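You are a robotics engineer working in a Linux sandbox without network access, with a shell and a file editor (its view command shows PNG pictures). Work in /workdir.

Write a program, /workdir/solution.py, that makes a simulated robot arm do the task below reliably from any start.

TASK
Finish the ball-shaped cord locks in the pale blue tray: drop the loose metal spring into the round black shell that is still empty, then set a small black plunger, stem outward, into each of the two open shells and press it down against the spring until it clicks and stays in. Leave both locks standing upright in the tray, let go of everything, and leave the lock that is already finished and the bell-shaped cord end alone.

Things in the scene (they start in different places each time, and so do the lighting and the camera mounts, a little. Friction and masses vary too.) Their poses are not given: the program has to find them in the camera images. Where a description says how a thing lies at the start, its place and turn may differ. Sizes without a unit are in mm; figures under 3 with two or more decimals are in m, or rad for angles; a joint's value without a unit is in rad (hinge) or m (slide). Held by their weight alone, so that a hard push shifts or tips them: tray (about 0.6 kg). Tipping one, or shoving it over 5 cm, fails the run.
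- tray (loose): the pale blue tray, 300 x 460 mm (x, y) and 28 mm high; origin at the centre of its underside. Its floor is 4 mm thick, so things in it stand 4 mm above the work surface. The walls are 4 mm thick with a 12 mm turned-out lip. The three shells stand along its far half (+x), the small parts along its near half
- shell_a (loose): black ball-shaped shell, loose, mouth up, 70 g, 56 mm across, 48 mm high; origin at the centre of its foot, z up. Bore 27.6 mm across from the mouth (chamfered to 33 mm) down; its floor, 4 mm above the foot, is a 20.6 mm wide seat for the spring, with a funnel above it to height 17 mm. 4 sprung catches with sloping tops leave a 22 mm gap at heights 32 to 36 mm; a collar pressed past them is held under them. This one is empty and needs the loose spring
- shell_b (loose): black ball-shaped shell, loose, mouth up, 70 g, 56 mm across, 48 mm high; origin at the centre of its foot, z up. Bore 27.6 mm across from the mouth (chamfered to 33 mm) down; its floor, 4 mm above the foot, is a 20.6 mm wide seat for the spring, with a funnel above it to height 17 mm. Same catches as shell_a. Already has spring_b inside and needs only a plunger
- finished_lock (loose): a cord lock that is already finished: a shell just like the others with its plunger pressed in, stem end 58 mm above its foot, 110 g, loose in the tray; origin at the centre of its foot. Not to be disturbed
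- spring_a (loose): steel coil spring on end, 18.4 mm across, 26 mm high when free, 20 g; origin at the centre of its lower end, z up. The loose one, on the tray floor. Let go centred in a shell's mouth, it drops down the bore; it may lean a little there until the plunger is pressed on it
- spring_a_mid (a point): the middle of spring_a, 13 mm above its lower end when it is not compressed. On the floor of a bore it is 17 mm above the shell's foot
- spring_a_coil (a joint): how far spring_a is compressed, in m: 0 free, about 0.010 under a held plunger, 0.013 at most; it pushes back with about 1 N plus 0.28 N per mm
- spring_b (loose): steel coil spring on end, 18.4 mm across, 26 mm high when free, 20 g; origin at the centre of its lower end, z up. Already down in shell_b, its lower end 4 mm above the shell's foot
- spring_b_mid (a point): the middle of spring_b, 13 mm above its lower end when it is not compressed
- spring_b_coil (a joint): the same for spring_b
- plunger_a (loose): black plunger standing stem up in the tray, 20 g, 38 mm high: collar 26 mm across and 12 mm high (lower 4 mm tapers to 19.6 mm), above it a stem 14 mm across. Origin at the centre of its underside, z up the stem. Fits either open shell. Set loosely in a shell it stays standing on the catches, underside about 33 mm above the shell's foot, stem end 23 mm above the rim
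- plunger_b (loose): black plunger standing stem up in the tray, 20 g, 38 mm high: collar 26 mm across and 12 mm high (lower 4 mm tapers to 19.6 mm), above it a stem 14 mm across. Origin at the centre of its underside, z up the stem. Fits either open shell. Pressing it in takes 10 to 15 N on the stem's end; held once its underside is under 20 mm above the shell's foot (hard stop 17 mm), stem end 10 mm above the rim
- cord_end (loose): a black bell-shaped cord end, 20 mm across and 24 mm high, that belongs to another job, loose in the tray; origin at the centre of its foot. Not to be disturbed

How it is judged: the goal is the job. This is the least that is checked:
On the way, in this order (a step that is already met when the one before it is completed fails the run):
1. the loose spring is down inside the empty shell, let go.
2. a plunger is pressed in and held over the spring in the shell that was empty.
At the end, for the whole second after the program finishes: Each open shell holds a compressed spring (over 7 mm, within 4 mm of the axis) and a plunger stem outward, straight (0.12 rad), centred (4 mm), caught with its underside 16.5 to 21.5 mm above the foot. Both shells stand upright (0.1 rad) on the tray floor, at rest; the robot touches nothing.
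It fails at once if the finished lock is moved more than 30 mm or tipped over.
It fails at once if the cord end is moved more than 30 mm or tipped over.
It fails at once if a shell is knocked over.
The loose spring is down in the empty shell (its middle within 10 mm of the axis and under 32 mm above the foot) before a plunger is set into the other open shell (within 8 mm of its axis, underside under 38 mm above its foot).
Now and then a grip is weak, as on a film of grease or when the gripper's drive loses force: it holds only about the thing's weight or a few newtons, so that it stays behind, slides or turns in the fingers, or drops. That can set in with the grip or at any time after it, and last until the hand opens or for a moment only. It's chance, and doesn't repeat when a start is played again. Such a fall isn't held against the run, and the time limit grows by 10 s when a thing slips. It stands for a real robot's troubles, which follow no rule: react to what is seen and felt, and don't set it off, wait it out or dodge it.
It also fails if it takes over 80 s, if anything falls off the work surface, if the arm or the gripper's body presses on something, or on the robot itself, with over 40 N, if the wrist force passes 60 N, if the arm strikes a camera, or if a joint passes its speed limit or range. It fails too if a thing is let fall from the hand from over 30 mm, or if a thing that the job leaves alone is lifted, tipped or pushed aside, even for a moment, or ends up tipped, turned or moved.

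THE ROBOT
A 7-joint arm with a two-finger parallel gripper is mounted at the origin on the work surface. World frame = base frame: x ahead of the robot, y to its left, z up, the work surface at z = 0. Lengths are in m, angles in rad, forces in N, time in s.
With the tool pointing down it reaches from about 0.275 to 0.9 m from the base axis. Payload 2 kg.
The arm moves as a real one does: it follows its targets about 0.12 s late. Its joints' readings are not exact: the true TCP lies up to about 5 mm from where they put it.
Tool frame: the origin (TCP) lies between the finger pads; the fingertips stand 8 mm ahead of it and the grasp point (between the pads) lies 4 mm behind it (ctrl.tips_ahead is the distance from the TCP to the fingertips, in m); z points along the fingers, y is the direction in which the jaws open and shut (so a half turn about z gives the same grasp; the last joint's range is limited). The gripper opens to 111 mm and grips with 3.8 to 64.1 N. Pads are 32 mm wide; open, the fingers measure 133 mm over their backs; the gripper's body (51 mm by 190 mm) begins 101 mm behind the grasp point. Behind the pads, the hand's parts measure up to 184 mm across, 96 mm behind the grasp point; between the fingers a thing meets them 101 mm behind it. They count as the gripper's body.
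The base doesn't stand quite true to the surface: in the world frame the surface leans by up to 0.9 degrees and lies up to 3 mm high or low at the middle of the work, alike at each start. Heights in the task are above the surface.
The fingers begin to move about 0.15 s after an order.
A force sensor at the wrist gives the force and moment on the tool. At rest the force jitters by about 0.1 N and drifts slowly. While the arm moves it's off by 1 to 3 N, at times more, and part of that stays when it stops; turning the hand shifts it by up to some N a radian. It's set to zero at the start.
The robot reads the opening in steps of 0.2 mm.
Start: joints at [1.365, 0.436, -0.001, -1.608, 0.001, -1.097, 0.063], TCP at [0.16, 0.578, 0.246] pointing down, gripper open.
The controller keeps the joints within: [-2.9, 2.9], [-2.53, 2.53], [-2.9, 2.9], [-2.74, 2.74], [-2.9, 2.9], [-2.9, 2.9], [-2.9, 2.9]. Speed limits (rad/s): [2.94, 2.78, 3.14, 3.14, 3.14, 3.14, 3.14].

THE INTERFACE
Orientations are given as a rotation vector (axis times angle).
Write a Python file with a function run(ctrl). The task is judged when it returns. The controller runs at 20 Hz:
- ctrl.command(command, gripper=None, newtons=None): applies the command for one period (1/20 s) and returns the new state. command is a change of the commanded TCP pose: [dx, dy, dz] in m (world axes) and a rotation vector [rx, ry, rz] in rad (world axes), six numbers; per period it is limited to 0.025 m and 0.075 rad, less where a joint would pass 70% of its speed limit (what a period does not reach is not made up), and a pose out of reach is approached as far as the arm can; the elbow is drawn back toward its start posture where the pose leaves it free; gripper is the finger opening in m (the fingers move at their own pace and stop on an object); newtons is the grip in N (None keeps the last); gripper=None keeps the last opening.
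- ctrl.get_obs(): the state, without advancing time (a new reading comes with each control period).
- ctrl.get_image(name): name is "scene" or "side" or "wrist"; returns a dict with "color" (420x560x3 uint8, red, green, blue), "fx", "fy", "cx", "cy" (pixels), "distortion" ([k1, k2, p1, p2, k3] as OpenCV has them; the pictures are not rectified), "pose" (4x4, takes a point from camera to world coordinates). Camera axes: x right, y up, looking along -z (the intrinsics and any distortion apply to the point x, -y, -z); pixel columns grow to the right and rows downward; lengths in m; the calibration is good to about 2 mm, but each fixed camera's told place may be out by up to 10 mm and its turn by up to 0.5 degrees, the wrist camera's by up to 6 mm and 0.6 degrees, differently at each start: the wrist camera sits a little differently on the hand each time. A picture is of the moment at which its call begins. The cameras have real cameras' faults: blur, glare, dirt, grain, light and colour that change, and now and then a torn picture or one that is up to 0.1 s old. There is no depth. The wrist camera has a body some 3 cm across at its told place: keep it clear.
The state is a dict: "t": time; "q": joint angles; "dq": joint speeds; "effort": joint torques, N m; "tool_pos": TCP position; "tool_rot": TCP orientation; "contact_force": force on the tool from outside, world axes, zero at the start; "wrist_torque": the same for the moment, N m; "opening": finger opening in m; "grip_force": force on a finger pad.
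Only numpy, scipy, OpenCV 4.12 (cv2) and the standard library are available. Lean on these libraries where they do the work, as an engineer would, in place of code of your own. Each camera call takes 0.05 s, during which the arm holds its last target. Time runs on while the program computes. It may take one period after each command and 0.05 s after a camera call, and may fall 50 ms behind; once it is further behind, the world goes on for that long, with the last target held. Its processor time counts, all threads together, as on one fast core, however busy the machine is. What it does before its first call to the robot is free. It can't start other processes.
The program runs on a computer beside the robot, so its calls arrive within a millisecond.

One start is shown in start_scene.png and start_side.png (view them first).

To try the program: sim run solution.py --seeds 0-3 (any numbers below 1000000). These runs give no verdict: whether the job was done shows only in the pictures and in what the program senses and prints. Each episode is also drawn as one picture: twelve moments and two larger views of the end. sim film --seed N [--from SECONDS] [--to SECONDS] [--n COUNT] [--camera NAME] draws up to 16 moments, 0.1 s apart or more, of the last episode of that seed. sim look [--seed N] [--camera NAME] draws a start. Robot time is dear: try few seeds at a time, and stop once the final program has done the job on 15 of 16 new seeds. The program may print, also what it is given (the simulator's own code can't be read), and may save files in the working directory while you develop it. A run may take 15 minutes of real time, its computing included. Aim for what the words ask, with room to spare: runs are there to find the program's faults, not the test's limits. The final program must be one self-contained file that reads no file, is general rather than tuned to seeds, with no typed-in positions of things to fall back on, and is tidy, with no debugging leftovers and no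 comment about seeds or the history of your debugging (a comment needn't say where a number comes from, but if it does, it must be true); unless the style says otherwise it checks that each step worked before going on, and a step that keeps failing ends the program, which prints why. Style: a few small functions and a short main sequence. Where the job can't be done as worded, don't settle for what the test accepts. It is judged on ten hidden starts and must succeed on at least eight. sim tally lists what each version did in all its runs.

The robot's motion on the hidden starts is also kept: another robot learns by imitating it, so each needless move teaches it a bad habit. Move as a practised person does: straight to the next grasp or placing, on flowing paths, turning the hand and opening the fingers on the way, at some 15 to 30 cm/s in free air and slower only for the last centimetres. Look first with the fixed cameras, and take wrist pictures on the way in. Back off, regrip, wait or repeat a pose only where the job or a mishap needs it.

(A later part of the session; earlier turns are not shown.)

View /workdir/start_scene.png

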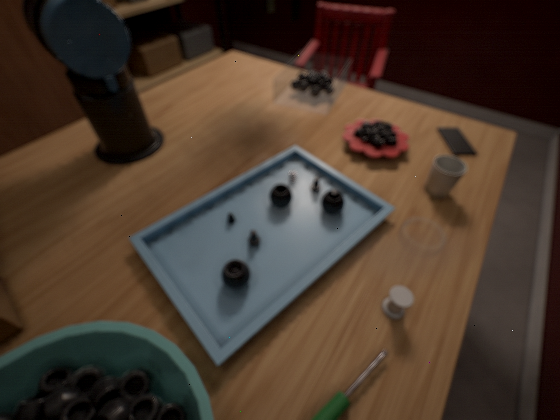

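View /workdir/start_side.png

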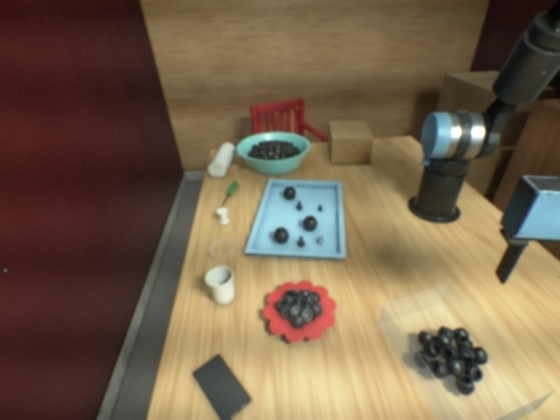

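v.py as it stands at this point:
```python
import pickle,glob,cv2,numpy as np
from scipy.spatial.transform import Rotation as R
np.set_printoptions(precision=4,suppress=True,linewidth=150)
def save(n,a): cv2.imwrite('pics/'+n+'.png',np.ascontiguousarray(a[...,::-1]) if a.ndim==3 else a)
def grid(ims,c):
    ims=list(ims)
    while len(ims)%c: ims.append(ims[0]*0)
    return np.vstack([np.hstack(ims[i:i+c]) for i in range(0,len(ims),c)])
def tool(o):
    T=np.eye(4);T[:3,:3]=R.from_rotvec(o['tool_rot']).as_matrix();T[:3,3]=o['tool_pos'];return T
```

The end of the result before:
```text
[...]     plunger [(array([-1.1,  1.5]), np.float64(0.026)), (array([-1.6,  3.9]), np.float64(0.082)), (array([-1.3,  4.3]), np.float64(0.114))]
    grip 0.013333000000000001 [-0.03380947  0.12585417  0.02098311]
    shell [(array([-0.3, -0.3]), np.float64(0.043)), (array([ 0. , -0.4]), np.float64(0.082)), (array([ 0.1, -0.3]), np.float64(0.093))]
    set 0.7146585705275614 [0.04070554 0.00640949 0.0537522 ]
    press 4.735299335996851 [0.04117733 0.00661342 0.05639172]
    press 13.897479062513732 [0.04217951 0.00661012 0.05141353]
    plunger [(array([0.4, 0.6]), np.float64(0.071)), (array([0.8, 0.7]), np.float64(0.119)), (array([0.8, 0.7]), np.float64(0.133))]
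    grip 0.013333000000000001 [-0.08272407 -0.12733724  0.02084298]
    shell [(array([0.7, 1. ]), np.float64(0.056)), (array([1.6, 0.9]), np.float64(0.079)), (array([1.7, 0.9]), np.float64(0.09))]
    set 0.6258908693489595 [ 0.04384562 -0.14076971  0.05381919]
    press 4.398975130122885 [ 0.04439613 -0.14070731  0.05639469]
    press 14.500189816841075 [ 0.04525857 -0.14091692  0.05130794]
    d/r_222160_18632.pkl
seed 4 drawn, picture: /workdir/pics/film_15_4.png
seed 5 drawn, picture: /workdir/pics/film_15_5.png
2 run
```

```bash
cd /workdir; cat > tr.py <<'E'
import sys
from v import *
ims,tr=pickle.load(open(sys.argv[1],'rb')); a,b=map(float,sys.argv[2:4])
for o,c in tr:
    if a<=o['t']<=b: print('%.2f'%o['t'],(o['tool_pos']*1000).round(1),'F',o['contact_force'].round(1),'w %.1f g %.1f'%(o['opening']*1000,o['grip_force']),(np.array(c[0][:3])*1000).round(1))
E
python3 tr.py d/r_222160_18632.pkl 14.5 18.5; python3 tr.py d/r_222160_18632.pkl 6 7.6;  python3 tr.py d/r_222139_18631.pkl 6.3 7.6
python3 -c "
from v import *
ims,tr=pickle.load(open('d/r_222160_18632.pkl','rb'))
save('a',grid([i['color'] for i in ims[7::3]]+[ims[-1]['color']],3))"
```

View /workdir/pics/a.png

View /workdir/pics/film_15_5.png

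```text
14.51 [611.2   9.4  72.8] F [-0.1 -0.   3.5] w 0.4 g 1.7 [-0.  -0.  -0.2]
14.56 [611.3   9.3  72.6] F [-0.1 -0.1  4.2] w 0.4 g 1.9 [-0.  -0.  -0.2]
14.61 [611.4   9.3  72.3] F [ 0.8 -0.3  1.3] w 0.4 g 0.5 [-0.  -0.  -0.2]
14.66 [611.2   9.3  71.9] F [-0.3  0.1  3.4] w 0.4 g 1.6 [-0.  -0.  -0.2]
14.71 [611.1   9.3  71.6] F [ 0.2 -0.   3.9] w 0.4 g 1.8 [-0.  -0.  -0.2]
14.76 [611.2   9.4  71.4] F [ 0.2 -0.3  4.1] w 0.4 g 1.8 [-0.  -0.  -0.2]
14.81 [611.2   9.3  71.3] F [-0.2 -0.3  4. ] w 0.4 g 1.9 [-0.  -0.  -0.2]
14.86 [611.2   9.3  71.1] F [ 0.1 -0.2  4. ] w 0.4 g 1.9 [-0.  -0.  -0.2]
14.91 [611.2   9.3  70.9] F [-0.   0.1  4.3] w 0.4 g 1.9 [-0.  -0.  -0.2]
14.96 [611.2   9.3  70.7] F [0.1 0.1 4.5] w 0.4 g 1.9 [-0.  -0.  -0.2]
15.01 [611.2   9.4  70.5] F [-0.1  0.   4.6] w 0.4 g 2.0 [-0.  -0.  -0.2]
15.06 [611.1   9.4  70.2] F [-0.3 -0.   4.3] w 0.4 g 2.0 [-0.  -0.  -0.2]
15.11 [611.1   9.4  70. ] F [-0.2 -0.1  4.3] w 0.4 g 2.0 [-0.  -0.  -0.2]
15.16 [611.1   9.4  69.8] F [-0.2 -0.1  4.4] w 0.4 g 2.1 [-0.  -0.  -0.2]
15.21 [611.1   9.4  69.6] F [-0.3 -0.1  4.3] w 0.4 g 2.1 [-0.  -0.  -0.2]
15.26 [611.1   9.4  69.4] F [-0.4 -0.1  4.5] w 0.4 g 2.1 [-0.  -0.  -0.2]
15.31 [611.1   9.4  69.2] F [-0.2 -0.1  4.4] w 0.4 g 2.1 [-0.  -0.  -0.2]
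15.36 [611.1   9.4  69. ] F [-0.1 -0.1  4.4] w 0.4 g 2.2 [-0.  -0.  -0.2]
15.41 [611.2   9.4  68.9] F [-0.2 -0.1  6.5] w 0.4 g 3.2 [-0.  -0.  -0.2]
15.46 [611.2   9.3  68.8] F [-0.3  0.1  8.6] w 0.4 g 4.2 [-0.  -0.  -0.2]
15.51 [611.3   9.3  68.7] F [-0.3  0.1  9.3] w 0.4 g 4.7 [-0.  -0.  -0.2]
15.56 [611.4   9.3  68.7] F [-0.6  0.4 10.4] w 0.4 g 5.2 [-0.  -0.  -0.2]
15.61 [611.5   9.2  68.7] F [-0.7  0.3 11.6] w 0.4 g 5.8 [-0.  -0.  -0.2]
15.66 [611.6   9.2  68.6] F [-0.6  0.3 12.9] w 0.4 g 6.5 [-0.  -0.  -0.2]
15.71 [611.7   9.2  68.6] F [-0.8  0.3 14.3] w 0.4 g 7.2 [-0.  -0.  -0.2]
15.76 [611.7   9.2  68.5] F [-1.1  0.6 15.5] w 0.4 g 7.9 [-0.  -0.  -0.1]
15.81 [611.8   9.1  68.5] F [-1.1  0.5 16.9] w 0.4 g 8.3 [-0. -0. -0.]
15.86 [611.9   9.1  68.5] F [-0.8  0.5 17.1] w 0.4 g 8.6 [0. 0. 0.]
15.91 [611.9   9.1  68.5] F [-1.2  0.7 17.2] w 0.4 g 8.6 [0. 0. 0.]
15.96 [611.9   9.1  68.5] F [-1.2  0.6 17.4] w 0.4 g 8.6 [0.  0.  0.7]
16.01 [611.9   9.1  68.5] F [-1.   0.6 17.2] w 0.4 g 8.7 [-0.6 -0.4  3. ]
16.06 [611.8   9.1  68.6] F [-0.6  0.4 13.2] w 0.4 g 6.7 [-2.5 -1.5  5.8]
16.11 [610.6   8.8  69.7] F [ 1.3 -0.1  3.1] w 6.8 g 2.0 [-5.6 -3.4  7.1]
16.16 [607.6   7.8  72.5] F [ 2.1 -0.8 -1.3] w 18.3 g 0.0 [-8.6 -5.3  5.8]
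16.21 [602.    5.8  77.2] F [ 1.8  0.2 -0.8] w 31.0 g 0.0 [-10.5  -6.5   3. ]
16.26 [594.3   1.8  82.9] F [2.1 0.5 0.3] w 36.8 g 0.0 [-11.1  -6.8   0.7]
16.31 [584.9  -4.2  88. ] F [ 1.4 -0.3  0.8] w 39.0 g 0.0 [-11.1  -6.8   0. ]
16.36 [574.6 -11.3  91.4] F [ 0.7 -0.2  1.4] w 39.6 g 0.0 [-11.1  -6.8   0. ]
16.41 [563.5 -18.6  93. ] F [ 0.6 -1.   1.2] w 39.8 g 0.0 [-11.1  -6.8   0. ]
16.46 [552.  -25.8  93.3] F [ 1.8 -0.2  0.1] w 40.0 g 0.0 [-11.1  -6.8   0. ]
16.51 [540.5 -32.8  93.2] F [ 0.8 -0.   0.5] w 40.0 g 0.0 [-11.1  -6.8   0. ]
16.56 [529.1 -39.7  92.8] F [ 1.  -0.8 -1.1] w 40.0 g 0.0 [-11.1  -6.8   0. ]
16.61 [517.9 -46.6  92.6] F [ 1.2 -0.7 -1. ] w 40.0 g 0.0 [-11.1  -6.8   0. ]
16.66 [506.7 -53.4  92.5] F [ 0.1 -0.6  0.1] w 40.0 g 0.0 [-11.1  -6.8   0. ]
16.71 [495.5 -60.2  92.5] F [ 1.1 -0.2  0.1] w 40.0 g 0.0 [-10.5  -6.5   0. ]
16.76 [484.5 -67.   92.6] F [-0.6 -0.8  0.8] w 40.0 g 0.0 [-8.6 -5.3 -0.5]
16.81 [474.  -73.5  92.7] F [-1.7 -1.1  1. ] w 40.0 g 0.0 [-5.6 -3.4 -1.9]
16.86 [465.2 -79.2  92.5] F [-0.7 -1.3  0.3] w 40.0 g 0.0 [-2.5 -1.6 -3.3]
16.96 [455.9 -85.9  90. ] F [-0.7 -1.1 -0.2] w 40.0 g 0.0 [-0.6 -0.4 -3.8]
17.06 [455.9 -86.7  86.2] F [ 0.8 -0.3  0.1] w 40.0 g 0.0 [-0.  -0.  -3.8]
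17.16 [455.9 -86.5  81.3] F [ 1.3 -0.5  0.3] w 40.0 g 0.0 [-0.  -0.  -3.8]
17.21 [455.6 -86.4  79. ] F [ 0.7 -0.2 -0.2] w 40.0 g 0.0 [ 0.1  0.  -3.9]
17.26 [455.7 -86.4  76.3] F [ 1.  -0.3  0.8] w 40.0 g 0.0 [ 0.3  0.1 -3.9]
17.31 [455.8 -86.4  73. ] F [ 0.6 -0.9  1. ] w 40.0 g 0.0 [ 0.3  0.1 -4. ]
17.36 [455.9 -86.3  69.3] F [ 0.3 -0.5  0.9] w 40.0 g 0.0 [ 0.1  0.  -4. ]
17.41 [456.  -86.1  65.2] F [ 0.6 -0.3  0.5] w 40.0 g 0.0 [-0. -0. -4.]
17.46 [456.  -85.7  60.9] F [ 0.4 -0.3  0. ] w 40.0 g 0.0 [-0. -0. -4.]
17.51 [456.  -85.4  56.7] F [ 0.8 -0.6  0.1] w 40.0 g 0.0 [-0. -0. -4.]
17.56 [455.9 -85.3  52.6] F [ 0.3 -0.8  0.5] w 40.0 g 0.0 [-0. -0. -4.]
17.61 [455.9 -85.4  48.6] F [ 0.1 -0.3 -0.1] w 40.0 g 0.0 [-0.  -0.  -3.4]
17.66 [455.8 -85.6  44.8] F [ 0.3 -0.7 -0.3] w 40.0 g 0.0 [-0. -0. -2.]
17.71 [455.6 -85.7  41.4] F [ 0.6 -0.5 -0.9] w 40.0 g 0.0 [-0.  -0.  -0.6]
17.76 [455.2 -85.8  38.9] F [ 0.6 -0.4 -1.4] w 40.0 g 0.0 [0. 0. 0.]
17.81 [455.  -85.8  37.7] F [ 0.2 -0.5 -0.8] w 40.0 g 0.0 [0. 0. 0.]
17.86 [455.1 -85.8  37.5] F [ 0.4 -0.8 -0.5] w 40.0 g 0.0 [0. 0. 0.]
17.91 [455.3 -85.7  37.6] F [ 0.6 -0.7 -0.1] w 40.0 g 0.0 [0. 0. 0.]
17.96 [455.4 -85.6  37.7] F [ 0.5 -0.5 -0.5] w 40.0 g 0.0 [0. 0. 0.]
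18.01 [455.5 -85.7  37.9] F [ 0.7 -0.4 -0. ] w 33.6 g 0.0 [0. 0. 0.]
18.06 [455.5 -85.8  38.1] F [ 0.6 -0.4 -0.1] w 22.1 g 0.0 [0. 0. 0.]
18.11 [455.4 -86.   38.3] F [ 1.  -0.6 -0.4] w 13.3 g 20.0 [0. 0. 0.]
18.16 [455.4 -86.1  38.3] F [ 0.4 -0.7 -0.3] w 13.3 g 20.0 [0. 0. 0.]
18.21 [455.4 -86.1  38.4] F [ 0.4 -0.7 -0.4] w 13.3 g 20.0 [0.  0.  0.7]
18.26 [455.6 -86.1  38.5] F [ 0.4 -0.4 -0.4] w 13.3 g 20.0 [0. 0. 3.]
18.31 [455.7 -86.1  39.2] F [ 0.5 -0.1 -0.9] w 13.3 g 20.0 [0.  0.  6.6]
18.36 [454.9 -85.9  41.5] F [ 0.3  0.1 -1.8] w 13.3 g 20.0 [ 0.   0.  10.2]
18.41 [454.  -85.6  46.5] F [ 0.4 -0.5 -1.5] w 13.3 g 20.0 [ 0.   0.  12.5]
18.46 [453.4 -85.5  55. ] F [ 1.  -0.3 -1.5] w 13.3 g 20.0 [ 0.6 -0.2 13.2]
6.01 [545.4  87.6 108.8] F [ 0.5 -0.9 -0.5] w 15.5 g 20.0 [  8.5 -10.2   0. ]
6.06 [553.5  76.5 107.9] F [ 0.7 -0.8 -0.3] w 15.5 g 20.0 [  8.5 -10.2   0. ]
6.11 [561.7  65.8 107.3] F [ 0.5 -0.  -1.1] w 15.5 g 20.0 [  8.5 -10.2   0. ]
6.16 [570.1  55.4 107.1] F [ 0.8 -0.2 -0.2] w 15.5 g 20.0 [  8.5 -10.2   0. ]
6.21 [578.6  45.1 107.1] F [ 0.4 -0.5 -0.4] w 15.5 g 20.0 [ 8.  -9.7  0. ]
6.26 [587.   34.9 107.2] F [ 0.5 -0.1 -0.6] w 15.5 g 20.0 [ 6.5 -7.9 -0.5]
6.31 [595.1  25.2 107.1] F [ 0.2 -0.5 -0.6] w 15.5 g 20.0 [ 4.2 -5.1 -2. ]
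6.36 [602.1  16.5 106.5] F [ 1.9 -1.2 -0. ] w 15.5 g 20.0 [ 1.9 -2.3 -2.9]
6.46 [609.2   6.1 102.3] F [ 2.1 -1.5 -0.7] w 15.5 g 20.0 [ 0.5 -0.6 -2. ]
6.56 [608.8   6.   98.5] F [ 0.3 -1.  -0.6] w 15.5 g 20.0 [-0.  -0.  -0.6]
6.66 [609.6   8.1  97.9] F [ 1.3 -0.4  0. ] w 15.5 g 20.0 [0. 0. 0.]
6.71 [609.8   8.7  97.7] F [ 0.9 -0.5 -0. ] w 15.5 g 20.0 [ 0.2  0.3 -0. ]
6.76 [609.9   9.   97.6] F [ 0.6 -1.  -0.2] w 15.5 g 20.0 [ 0.4  0.9 -0. ]
6.81 [610.    9.6  97.5] F [ 0.7 -0.6  0.1] w 15.5 g 20.0 [ 0.4  0.9 -0.4]
6.86 [610.1  10.3  97.4] F [ 0.5 -0.3 -0.5] w 15.5 g 20.0 [ 0.2  0.3 -1.5]
6.91 [610.6  11.   97.1] F [ 0.5 -0.3 -0.2] w 15.5 g 20.0 [-0.  -0.  -2.6]
6.96 [611.5  11.4  96.4] F [0.7 0.  0.1] w 15.5 g 20.0 [-0. -0. -3.]
7.01 [612.1  11.4  94.5] F [ 0.7 -0.   0.2] w 15.5 g 20.0 [-0. -0. -3.]
7.06 [612.1  11.   91.6] F [ 0.5 -0.2  0.4] w 15.5 g 20.0 [-0. -0. -3.]
7.11 [611.7  10.6  88.1] F [ 0.2 -0.4 -0.3] w 15.5 g 20.0 [-0. -0. -3.]
7.16 [611.2  10.1  84.4] F [-0.1 -0.6 -0.1] w 15.5 g 20.0 [-0. -0. -3.]
7.21 [610.9   9.8  80.9] F [-0.1 -0.2 -0. ] w 15.5 g 20.0 [-0. -0. -3.]
7.26 [610.8   9.6  77.6] F [ 0.5 -1.  -0.2] w 15.5 g 20.0 [-0. -0. -3.]
7.31 [610.8   9.5  74.5] F [ 0.1 -0.5 -0.4] w 15.5 g 20.0 [-0.  -0.  -2.6]
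7.36 [610.8   9.5  71.6] F [ 0.6 -0.1 -0.1] w 15.5 g 20.0 [-0.  -0.  -1.5]
7.41 [610.8   9.5  69.1] F [ 0.6 -0.8 -0.3] w 15.5 g 20.0 [-0.  -0.  -0.4]
7.46 [610.6   9.5  67.3] F [ 0.6 -0.6 -0.6] w 15.5 g 20.0 [0. 0. 0.]
7.51 [610.5   9.6  66.4] F [ 0.5 -0.1 -0.5] w 15.5 g 20.0 [0. 0. 0.]
7.56 [610.6   9.6  66.2] F [ 0.9 -0.2  0. ] w 15.5 g 20.0 [0. 0. 0.]
```

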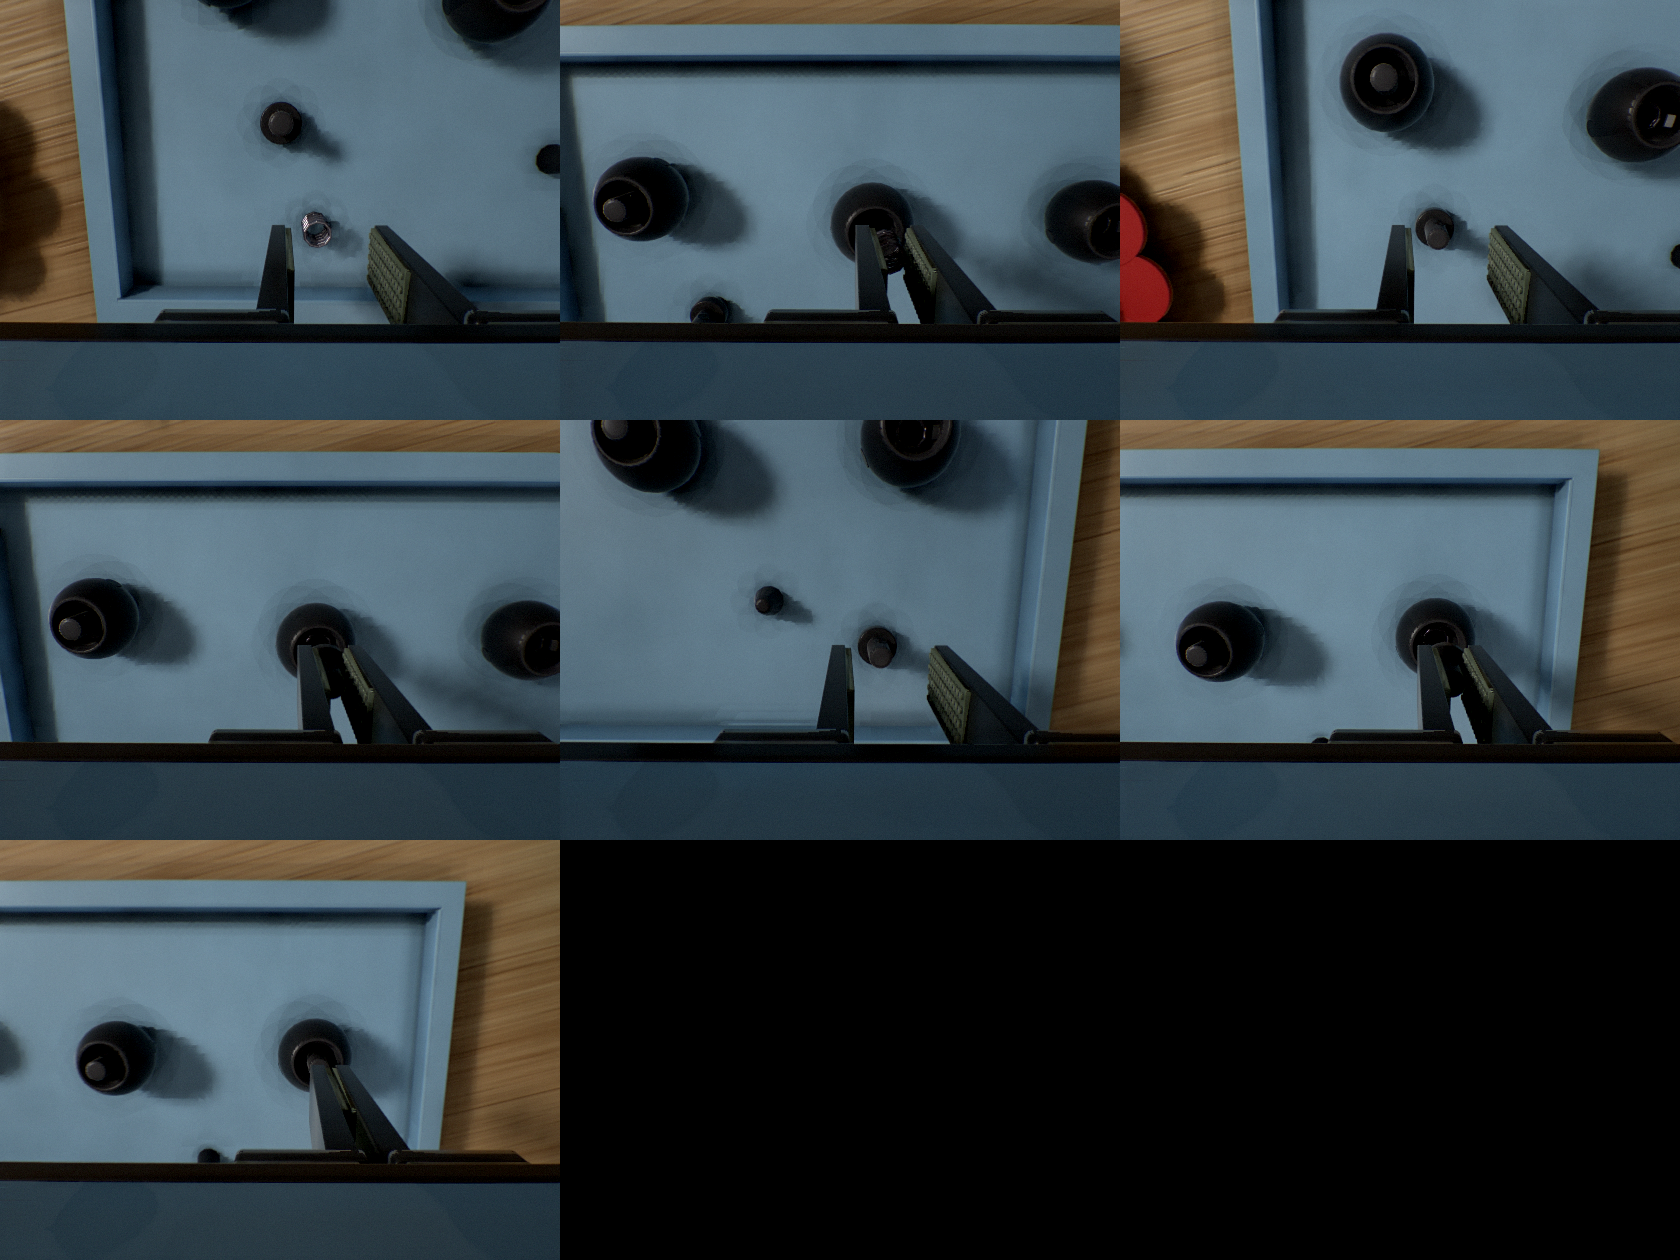

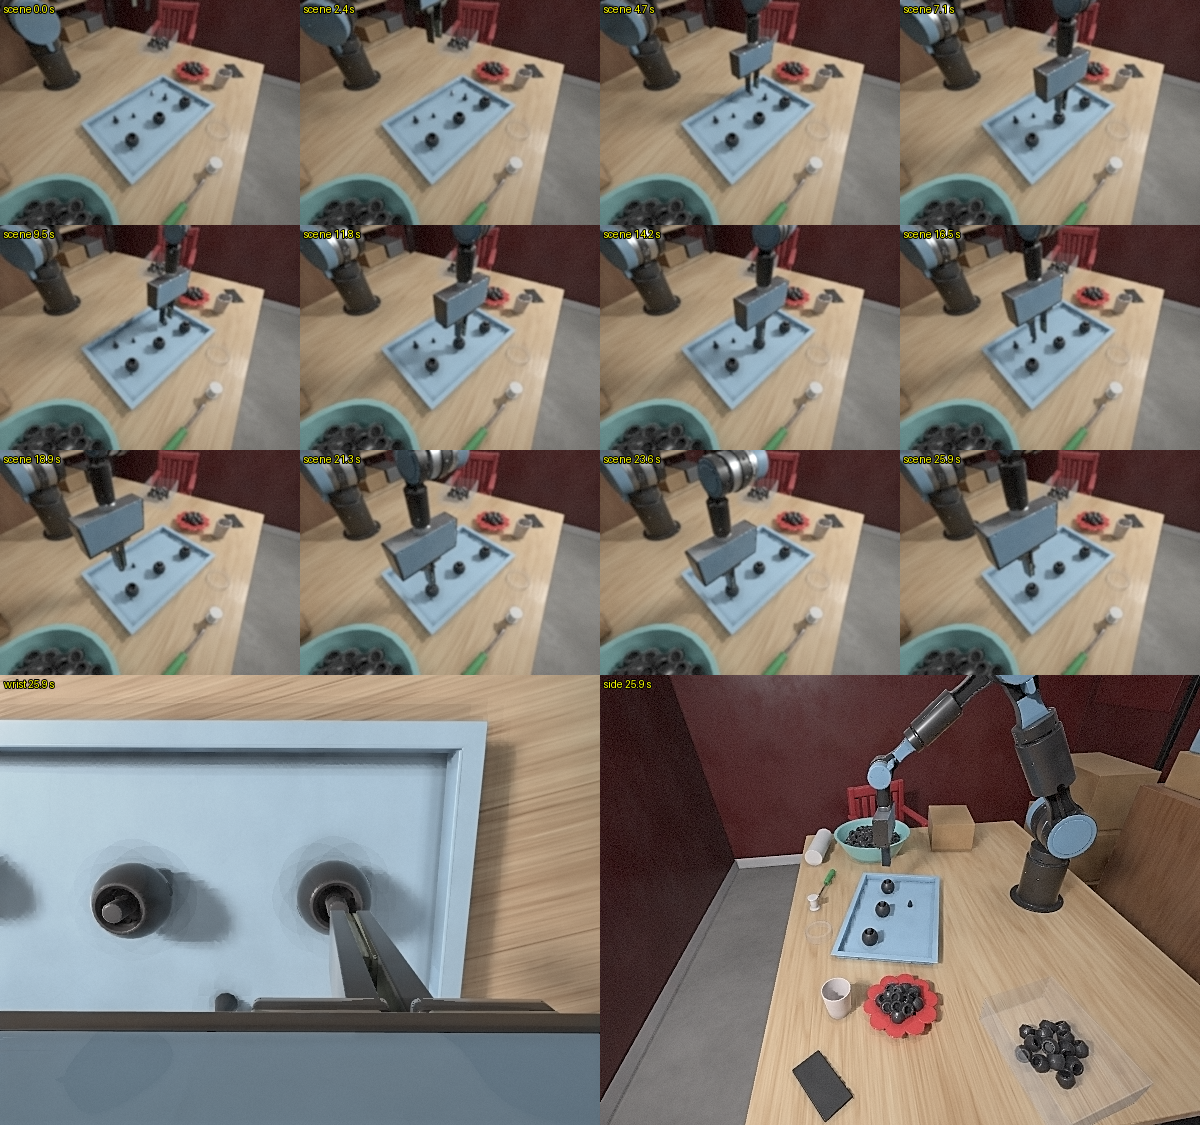

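```bash
cd /workdir; python3 tr.py d/r_222160_18632.pkl 12.2 14.6;  python3 tr.py d/r_222160_18632.pkl 22 24.4
```

```text
12.21 [610.7   9.3  70.7] F [ 0.9 -0.5 -0.2] w 13.3 g 20.0 [0. 0. 0.]
12.26 [610.7   9.3  70.7] F [ 0.6 -0.4 -0.1] w 13.3 g 20.0 [0. 0. 0.]
12.31 [610.8   9.4  70.8] F [ 0.8 -0.4 -0.1] w 19.3 g 0.0 [0. 0. 0.]
12.36 [611.    9.4  71. ] F [ 0.5 -0.4 -0.2] w 23.7 g 0.0 [0. 0. 0.]
12.41 [611.    9.4  71.2] F [ 0.6 -0.6  0.1] w 25.3 g 0.0 [0. 0. 0.]
12.46 [611.    9.4  71.3] F [ 0.7 -0.3 -0.1] w 25.7 g 0.0 [0. 0. 0.]
12.51 [611.1   9.4  71.4] F [ 0.3 -0.4 -0.1] w 25.9 g 0.0 [0.  0.  0.6]
12.56 [611.1   9.4  71.6] F [ 0.4 -0.3 -0.5] w 25.9 g 0.0 [0.  0.  2.5]
12.61 [611.2   9.4  72.1] F [ 0.9 -0.2 -0.5] w 26.1 g 0.0 [0.  0.  4.8]
12.66 [610.2   9.3  73.6] F [ 0.8 -0.7 -1. ] w 26.1 g 0.0 [0.  0.  5.8]
12.71 [609.3   9.3  77.1] F [-0.3 -0.2 -1.5] w 26.1 g 0.0 [0.  0.  4.8]
12.76 [609.4   9.3  82.3] F [ 0.6 -0.  -0.4] w 26.1 g 0.0 [0.  0.  2.5]
12.81 [610.5   9.3  88. ] F [ 0.6 -0.3  0.5] w 26.1 g 0.0 [0.  0.  0.6]
12.86 [611.8   9.4  92.6] F [ 0.9 -0.3  0.6] w 26.1 g 0.0 [0. 0. 0.]
12.91 [612.6   9.5  95.2] F [ 1.1 -0.4  0.4] w 19.7 g 0.0 [0. 0. 0.]
12.96 [612.6   9.6  95.7] F [ 0.8 -0.7  0.1] w 8.6 g 0.0 [0. 0. 0.]
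13.01 [612.3   9.6  95.4] F [ 0.6 -0.5  0.1] w 3.0 g 0.0 [0. 0. 0.]
13.06 [612.1   9.6  94.9] F [ 0.8 -0.3 -0. ] w 1.0 g 0.0 [0. 0. 0.]
13.11 [611.9   9.6  94.3] F [ 0.4 -0.4 -0.4] w 0.4 g 0.0 [0. 0. 0.]
13.16 [611.8   9.5  93.8] F [ 0.5 -0.3 -0.4] w 0.4 g 0.0 [0. 0. 0.]
13.21 [611.7   9.5  93.5] F [ 0.7 -0.4 -0.5] w 0.4 g 0.0 [-0.  -0.  -0.2]
13.26 [611.5   9.5  93.2] F [ 0.5 -0.4 -0.3] w 0.4 g 0.0 [-0.  -0.  -0.8]
13.31 [611.3   9.4  93. ] F [ 0.8 -0.6 -0.2] w 0.4 g 0.0 [-0.  -0.  -1.4]
13.36 [611.    9.4  92.4] F [ 0.6 -0.5  0.1] w 0.4 g 0.0 [-0.  -0.  -1.6]
13.41 [611.1   9.4  91.3] F [ 0.5 -0.4  0.2] w 0.4 g 0.0 [-0.  -0.  -1.6]
13.46 [611.2   9.4  89.7] F [ 0.7 -0.3  0.3] w 0.4 g 0.0 [-0.  -0.  -1.6]
13.51 [611.1   9.4  87.9] F [ 0.5 -0.7  0.1] w 0.4 g 0.0 [-0.  -0.  -1.6]
13.56 [610.9   9.4  86. ] F [ 0.4 -0.3  0.6] w 0.4 g 0.0 [-0.  -0.  -1.6]
13.61 [610.8   9.4  84.2] F [ 0.5 -0.   0.9] w 0.4 g 0.4 [-0.  -0.  -1.6]
13.66 [610.9   9.4  82.5] F [ 0.6 -0.3  2.4] w 0.4 g 1.2 [-0.  -0.  -1.6]
13.71 [611.1   9.4  81.1] F [0.2 0.  4.3] w 0.4 g 2.3 [-0.  -0.  -1.6]
13.76 [611.2   9.4  79.6] F [ 0.8 -0.5  2.4] w 0.4 g 1.0 [-0.  -0.  -1.6]
13.81 [611.1   9.4  78. ] F [ 0.7 -0.3  2.5] w 0.4 g 1.3 [-0.  -0.  -1.4]
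13.86 [611.1   9.4  76.4] F [ 0.3 -0.2  2.9] w 0.4 g 1.5 [-0.  -0.  -0.8]
13.91 [611.    9.4  75. ] F [ 0.4 -0.1  3.5] w 0.4 g 1.7 [-0.  -0.  -0.2]
13.96 [611.    9.4  74. ] F [0.4 0.1 3.8] w 0.4 g 1.8 [0. 0. 0.]
14.01 [611.    9.4  73.4] F [ 0.4 -0.1  3.3] w 0.4 g 1.3 [0. 0. 0.]
14.06 [610.9   9.4  73.3] F [ 0.5 -0.2  1.5] w 0.4 g 0.6 [-0. -0. -0.]
14.11 [610.9   9.5  73.2] F [0.3 0.  2. ] w 0.4 g 0.8 [-0.  -0.  -0.1]
14.16 [610.9   9.4  73.2] F [ 0.3 -0.   2.1] w 0.4 g 0.9 [-0.  -0.  -0.2]
14.21 [610.9   9.4  73.2] F [0.2 0.1 2.6] w 0.4 g 1.0 [-0.  -0.  -0.2]
14.26 [611.    9.4  73.1] F [ 0.1 -0.1  2.5] w 0.4 g 1.1 [-0.  -0.  -0.2]
14.31 [611.    9.4  73.1] F [ 0.3 -0.1  2.8] w 0.4 g 1.2 [-0.  -0.  -0.2]
14.36 [611.1   9.4  73.1] F [ 0.  -0.1  3.2] w 0.4 g 1.3 [-0.  -0.  -0.2]
14.41 [611.1   9.4  73. ] F [0.1 0.  3.2] w 0.4 g 1.4 [-0.  -0.  -0.2]
14.46 [611.2   9.4  73. ] F [-0.1 -0.   3.3] w 0.4 g 1.5 [-0.  -0.  -0.2]
14.51 [611.2   9.4  72.8] F [-0.1 -0.   3.5] w 0.4 g 1.7 [-0.  -0.  -0.2]
14.56 [611.3   9.3  72.6] F [-0.1 -0.1  4.2] w 0.4 g 1.9 [-0.  -0.  -0.2]
22.01 [ 574.2 -133.3   75.5] F [ 0.6 -0.5  3.3] w 0.4 g 1.6 [-0.  -0.  -0.2]
22.06 [ 574.1 -133.3   74.5] F [ 0.6 -0.4  3.4] w 0.4 g 1.8 [0. 0. 0.]
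22.11 [ 574.1 -133.3   74. ] F [ 0.6 -0.1  3.5] w 0.4 g 1.8 [0. 0. 0.]
22.16 [ 574.2 -133.3   73.9] F [ 0.9 -0.4  1.6] w 0.4 g 0.7 [-0. -0. -0.]
22.21 [ 574.1 -133.3   73.8] F [ 0.9 -0.3  0.7] w 0.4 g 0.3 [-0.  -0.  -0.1]
22.26 [ 574.1 -133.2   73.7] F [ 0.7 -0.3  1.2] w 0.4 g 0.6 [-0.  -0.  -0.2]
22.31 [ 574.1 -133.2   73.7] F [ 0.9 -0.2  1.4] w 0.4 g 0.6 [-0.  -0.  -0.2]
22.36 [ 574.1 -133.2   73.7] F [ 0.5 -0.1  1.5] w 0.4 g 0.8 [-0.  -0.  -0.2]
22.41 [ 574.2 -133.2   73.7] F [ 0.5 -0.2  2. ] w 0.4 g 0.9 [-0.  -0.  -0.2]
22.46 [ 574.2 -133.3   73.6] F [ 0.5 -0.3  2.4] w 0.4 g 1.0 [-0.  -0.  -0.2]
22.51 [ 574.2 -133.3   73.6] F [ 0.2 -0.4  2.5] w 0.4 g 1.2 [-0.  -0.  -0.2]
22.56 [ 574.3 -133.3   73.5] F [ 0.3 -0.2  3. ] w 0.4 g 1.4 [-0.  -0.  -0.2]
22.61 [ 574.3 -133.3   73.3] F [0.2 0.1 3.5] w 0.4 g 1.7 [-0.  -0.  -0.2]
22.66 [ 574.4 -133.3   73. ] F [ 0.1 -0.   3.9] w 0.4 g 1.9 [-0.  -0.  -0.2]
22.71 [ 574.4 -133.3   72.8] F [ 0.5 -0.2  2.5] w 0.4 g 1.2 [-0.  -0.  -0.2]
22.76 [ 574.3 -133.3   72.4] F [ 0.4 -0.2  2.8] w 0.4 g 1.3 [-0.  -0.  -0.2]
22.81 [ 574.2 -133.3   72.1] F [0.5 0.1 3.7] w 0.4 g 1.8 [-0.  -0.  -0.2]
22.86 [ 574.3 -133.3   71.9] F [0.4 0.2 3.6] w 0.4 g 1.8 [-0.  -0.  -0.2]
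22.91 [ 574.3 -133.3   71.8] F [ 0.2 -0.   3.7] w 0.4 g 1.8 [-0.  -0.  -0.2]
22.96 [ 574.3 -133.3   71.6] F [0.1 0.1 3.8] w 0.4 g 1.9 [-0.  -0.  -0.2]
23.01 [ 574.3 -133.3   71.4] F [0.4 0.1 3.7] w 0.4 g 1.9 [-0.  -0.  -0.2]
23.06 [ 574.3 -133.3   71.2] F [ 0.5 -0.1  3.8] w 0.4 g 1.9 [-0.  -0.  -0.2]
23.11 [ 574.3 -133.3   71. ] F [ 0.5 -0.2  3.7] w 0.4 g 2.0 [-0.  -0.  -0.2]
23.16 [ 574.3 -133.3   70.8] F [ 0.  -0.2  3.8] w 0.4 g 2.0 [-0.  -0.  -0.2]
23.21 [ 574.3 -133.3   70.5] F [ 0.2 -0.1  4. ] w 0.4 g 2.0 [-0.  -0.  -0.2]
23.26 [ 574.3 -133.3   70.3] F [ 0.1 -0.1  4.1] w 0.4 g 2.0 [-0.  -0.  -0.2]
23.31 [ 574.3 -133.3   70.1] F [-0.1 -0.1  4.1] w 0.4 g 2.1 [-0.  -0.  -0.2]
23.36 [ 574.3 -133.3   69.9] F [ 0.2 -0.2  4.5] w 0.4 g 2.1 [-0.  -0.  -0.2]
23.41 [ 574.3 -133.3   69.7] F [ 0.2 -0.2  4.3] w 0.4 g 2.1 [-0.  -0.  -0.2]
23.46 [ 574.3 -133.3   69.5] F [ 0.1 -0.1  4.7] w 0.4 g 2.2 [-0.  -0.  -0.2]
23.51 [ 574.3 -133.3   69.3] F [ 0.2 -0.2  5.1] w 0.4 g 2.5 [-0.  -0.  -0.2]
23.56 [ 574.3 -133.4   69.2] F [-0.   0.1  8. ] w 0.4 g 4.0 [-0.  -0.  -0.2]
23.61 [ 574.4 -133.4   69.2] F [-0.3 -0.2  9.3] w 0.4 g 4.7 [-0.  -0.  -0.2]
23.66 [ 574.5 -133.5   69.1] F [-0.1  0.1 10.3] w 0.4 g 5.2 [-0.  -0.  -0.2]
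23.71 [ 574.5 -133.5   69.1] F [-0.4  0.4 11.7] w 0.4 g 5.8 [-0.  -0.  -0.2]
23.76 [ 574.6 -133.5   69. ] F [-0.5  0.1 13. ] w 0.4 g 6.5 [-0.  -0.  -0.2]
23.81 [ 574.7 -133.6   69. ] F [-0.5  0.1 14.4] w 0.4 g 7.3 [-0.  -0.  -0.2]
23.86 [ 574.8 -133.6   68.9] F [-0.8  0.3 16. ] w 0.4 g 8.0 [-0.  -0.  -0.1]
23.91 [ 574.8 -133.7   68.9] F [-0.8  0.4 17.2] w 0.4 g 8.5 [-0. -0. -0.]
23.96 [ 574.9 -133.7   68.9] F [-0.9  0.4 18. ] w 0.4 g 8.8 [0. 0. 0.]
24.01 [ 574.9 -133.7   68.9] F [-1.   0.4 17.7] w 0.4 g 8.8 [0. 0. 0.]
24.06 [ 574.9 -133.7   68.9] F [-0.7  0.4 17.5] w 0.4 g 8.8 [0.  0.  0.6]
24.11 [ 574.9 -133.7   68.9] F [-0.7  0.5 17.6] w 0.4 g 8.8 [0.  0.  2.7]
24.16 [ 574.7 -133.7   69. ] F [-0.4 -0.1 14.4] w 0.4 g 7.4 [0.  0.  5.8]
24.21 [ 573.8 -133.4   70. ] F [ 0.8 -0.1  2.7] w 0.4 g 2.1 [0. 0. 9.]
24.26 [ 572.5 -133.    73.3] F [ 1.1 -0.3 -1.6] w 0.4 g 0.0 [ 0.  0. 11.]
24.31 [ 571.1 -132.6   79.9] F [ 0.4  0.3 -1.8] w 0.4 g 0.0 [ 0.   0.  11.7]
24.36 [ 570.8 -132.5   89.6] F [-0.3 -0.2 -1.6] w 0.4 g 0.0 [ 0.  0. 11.]
```

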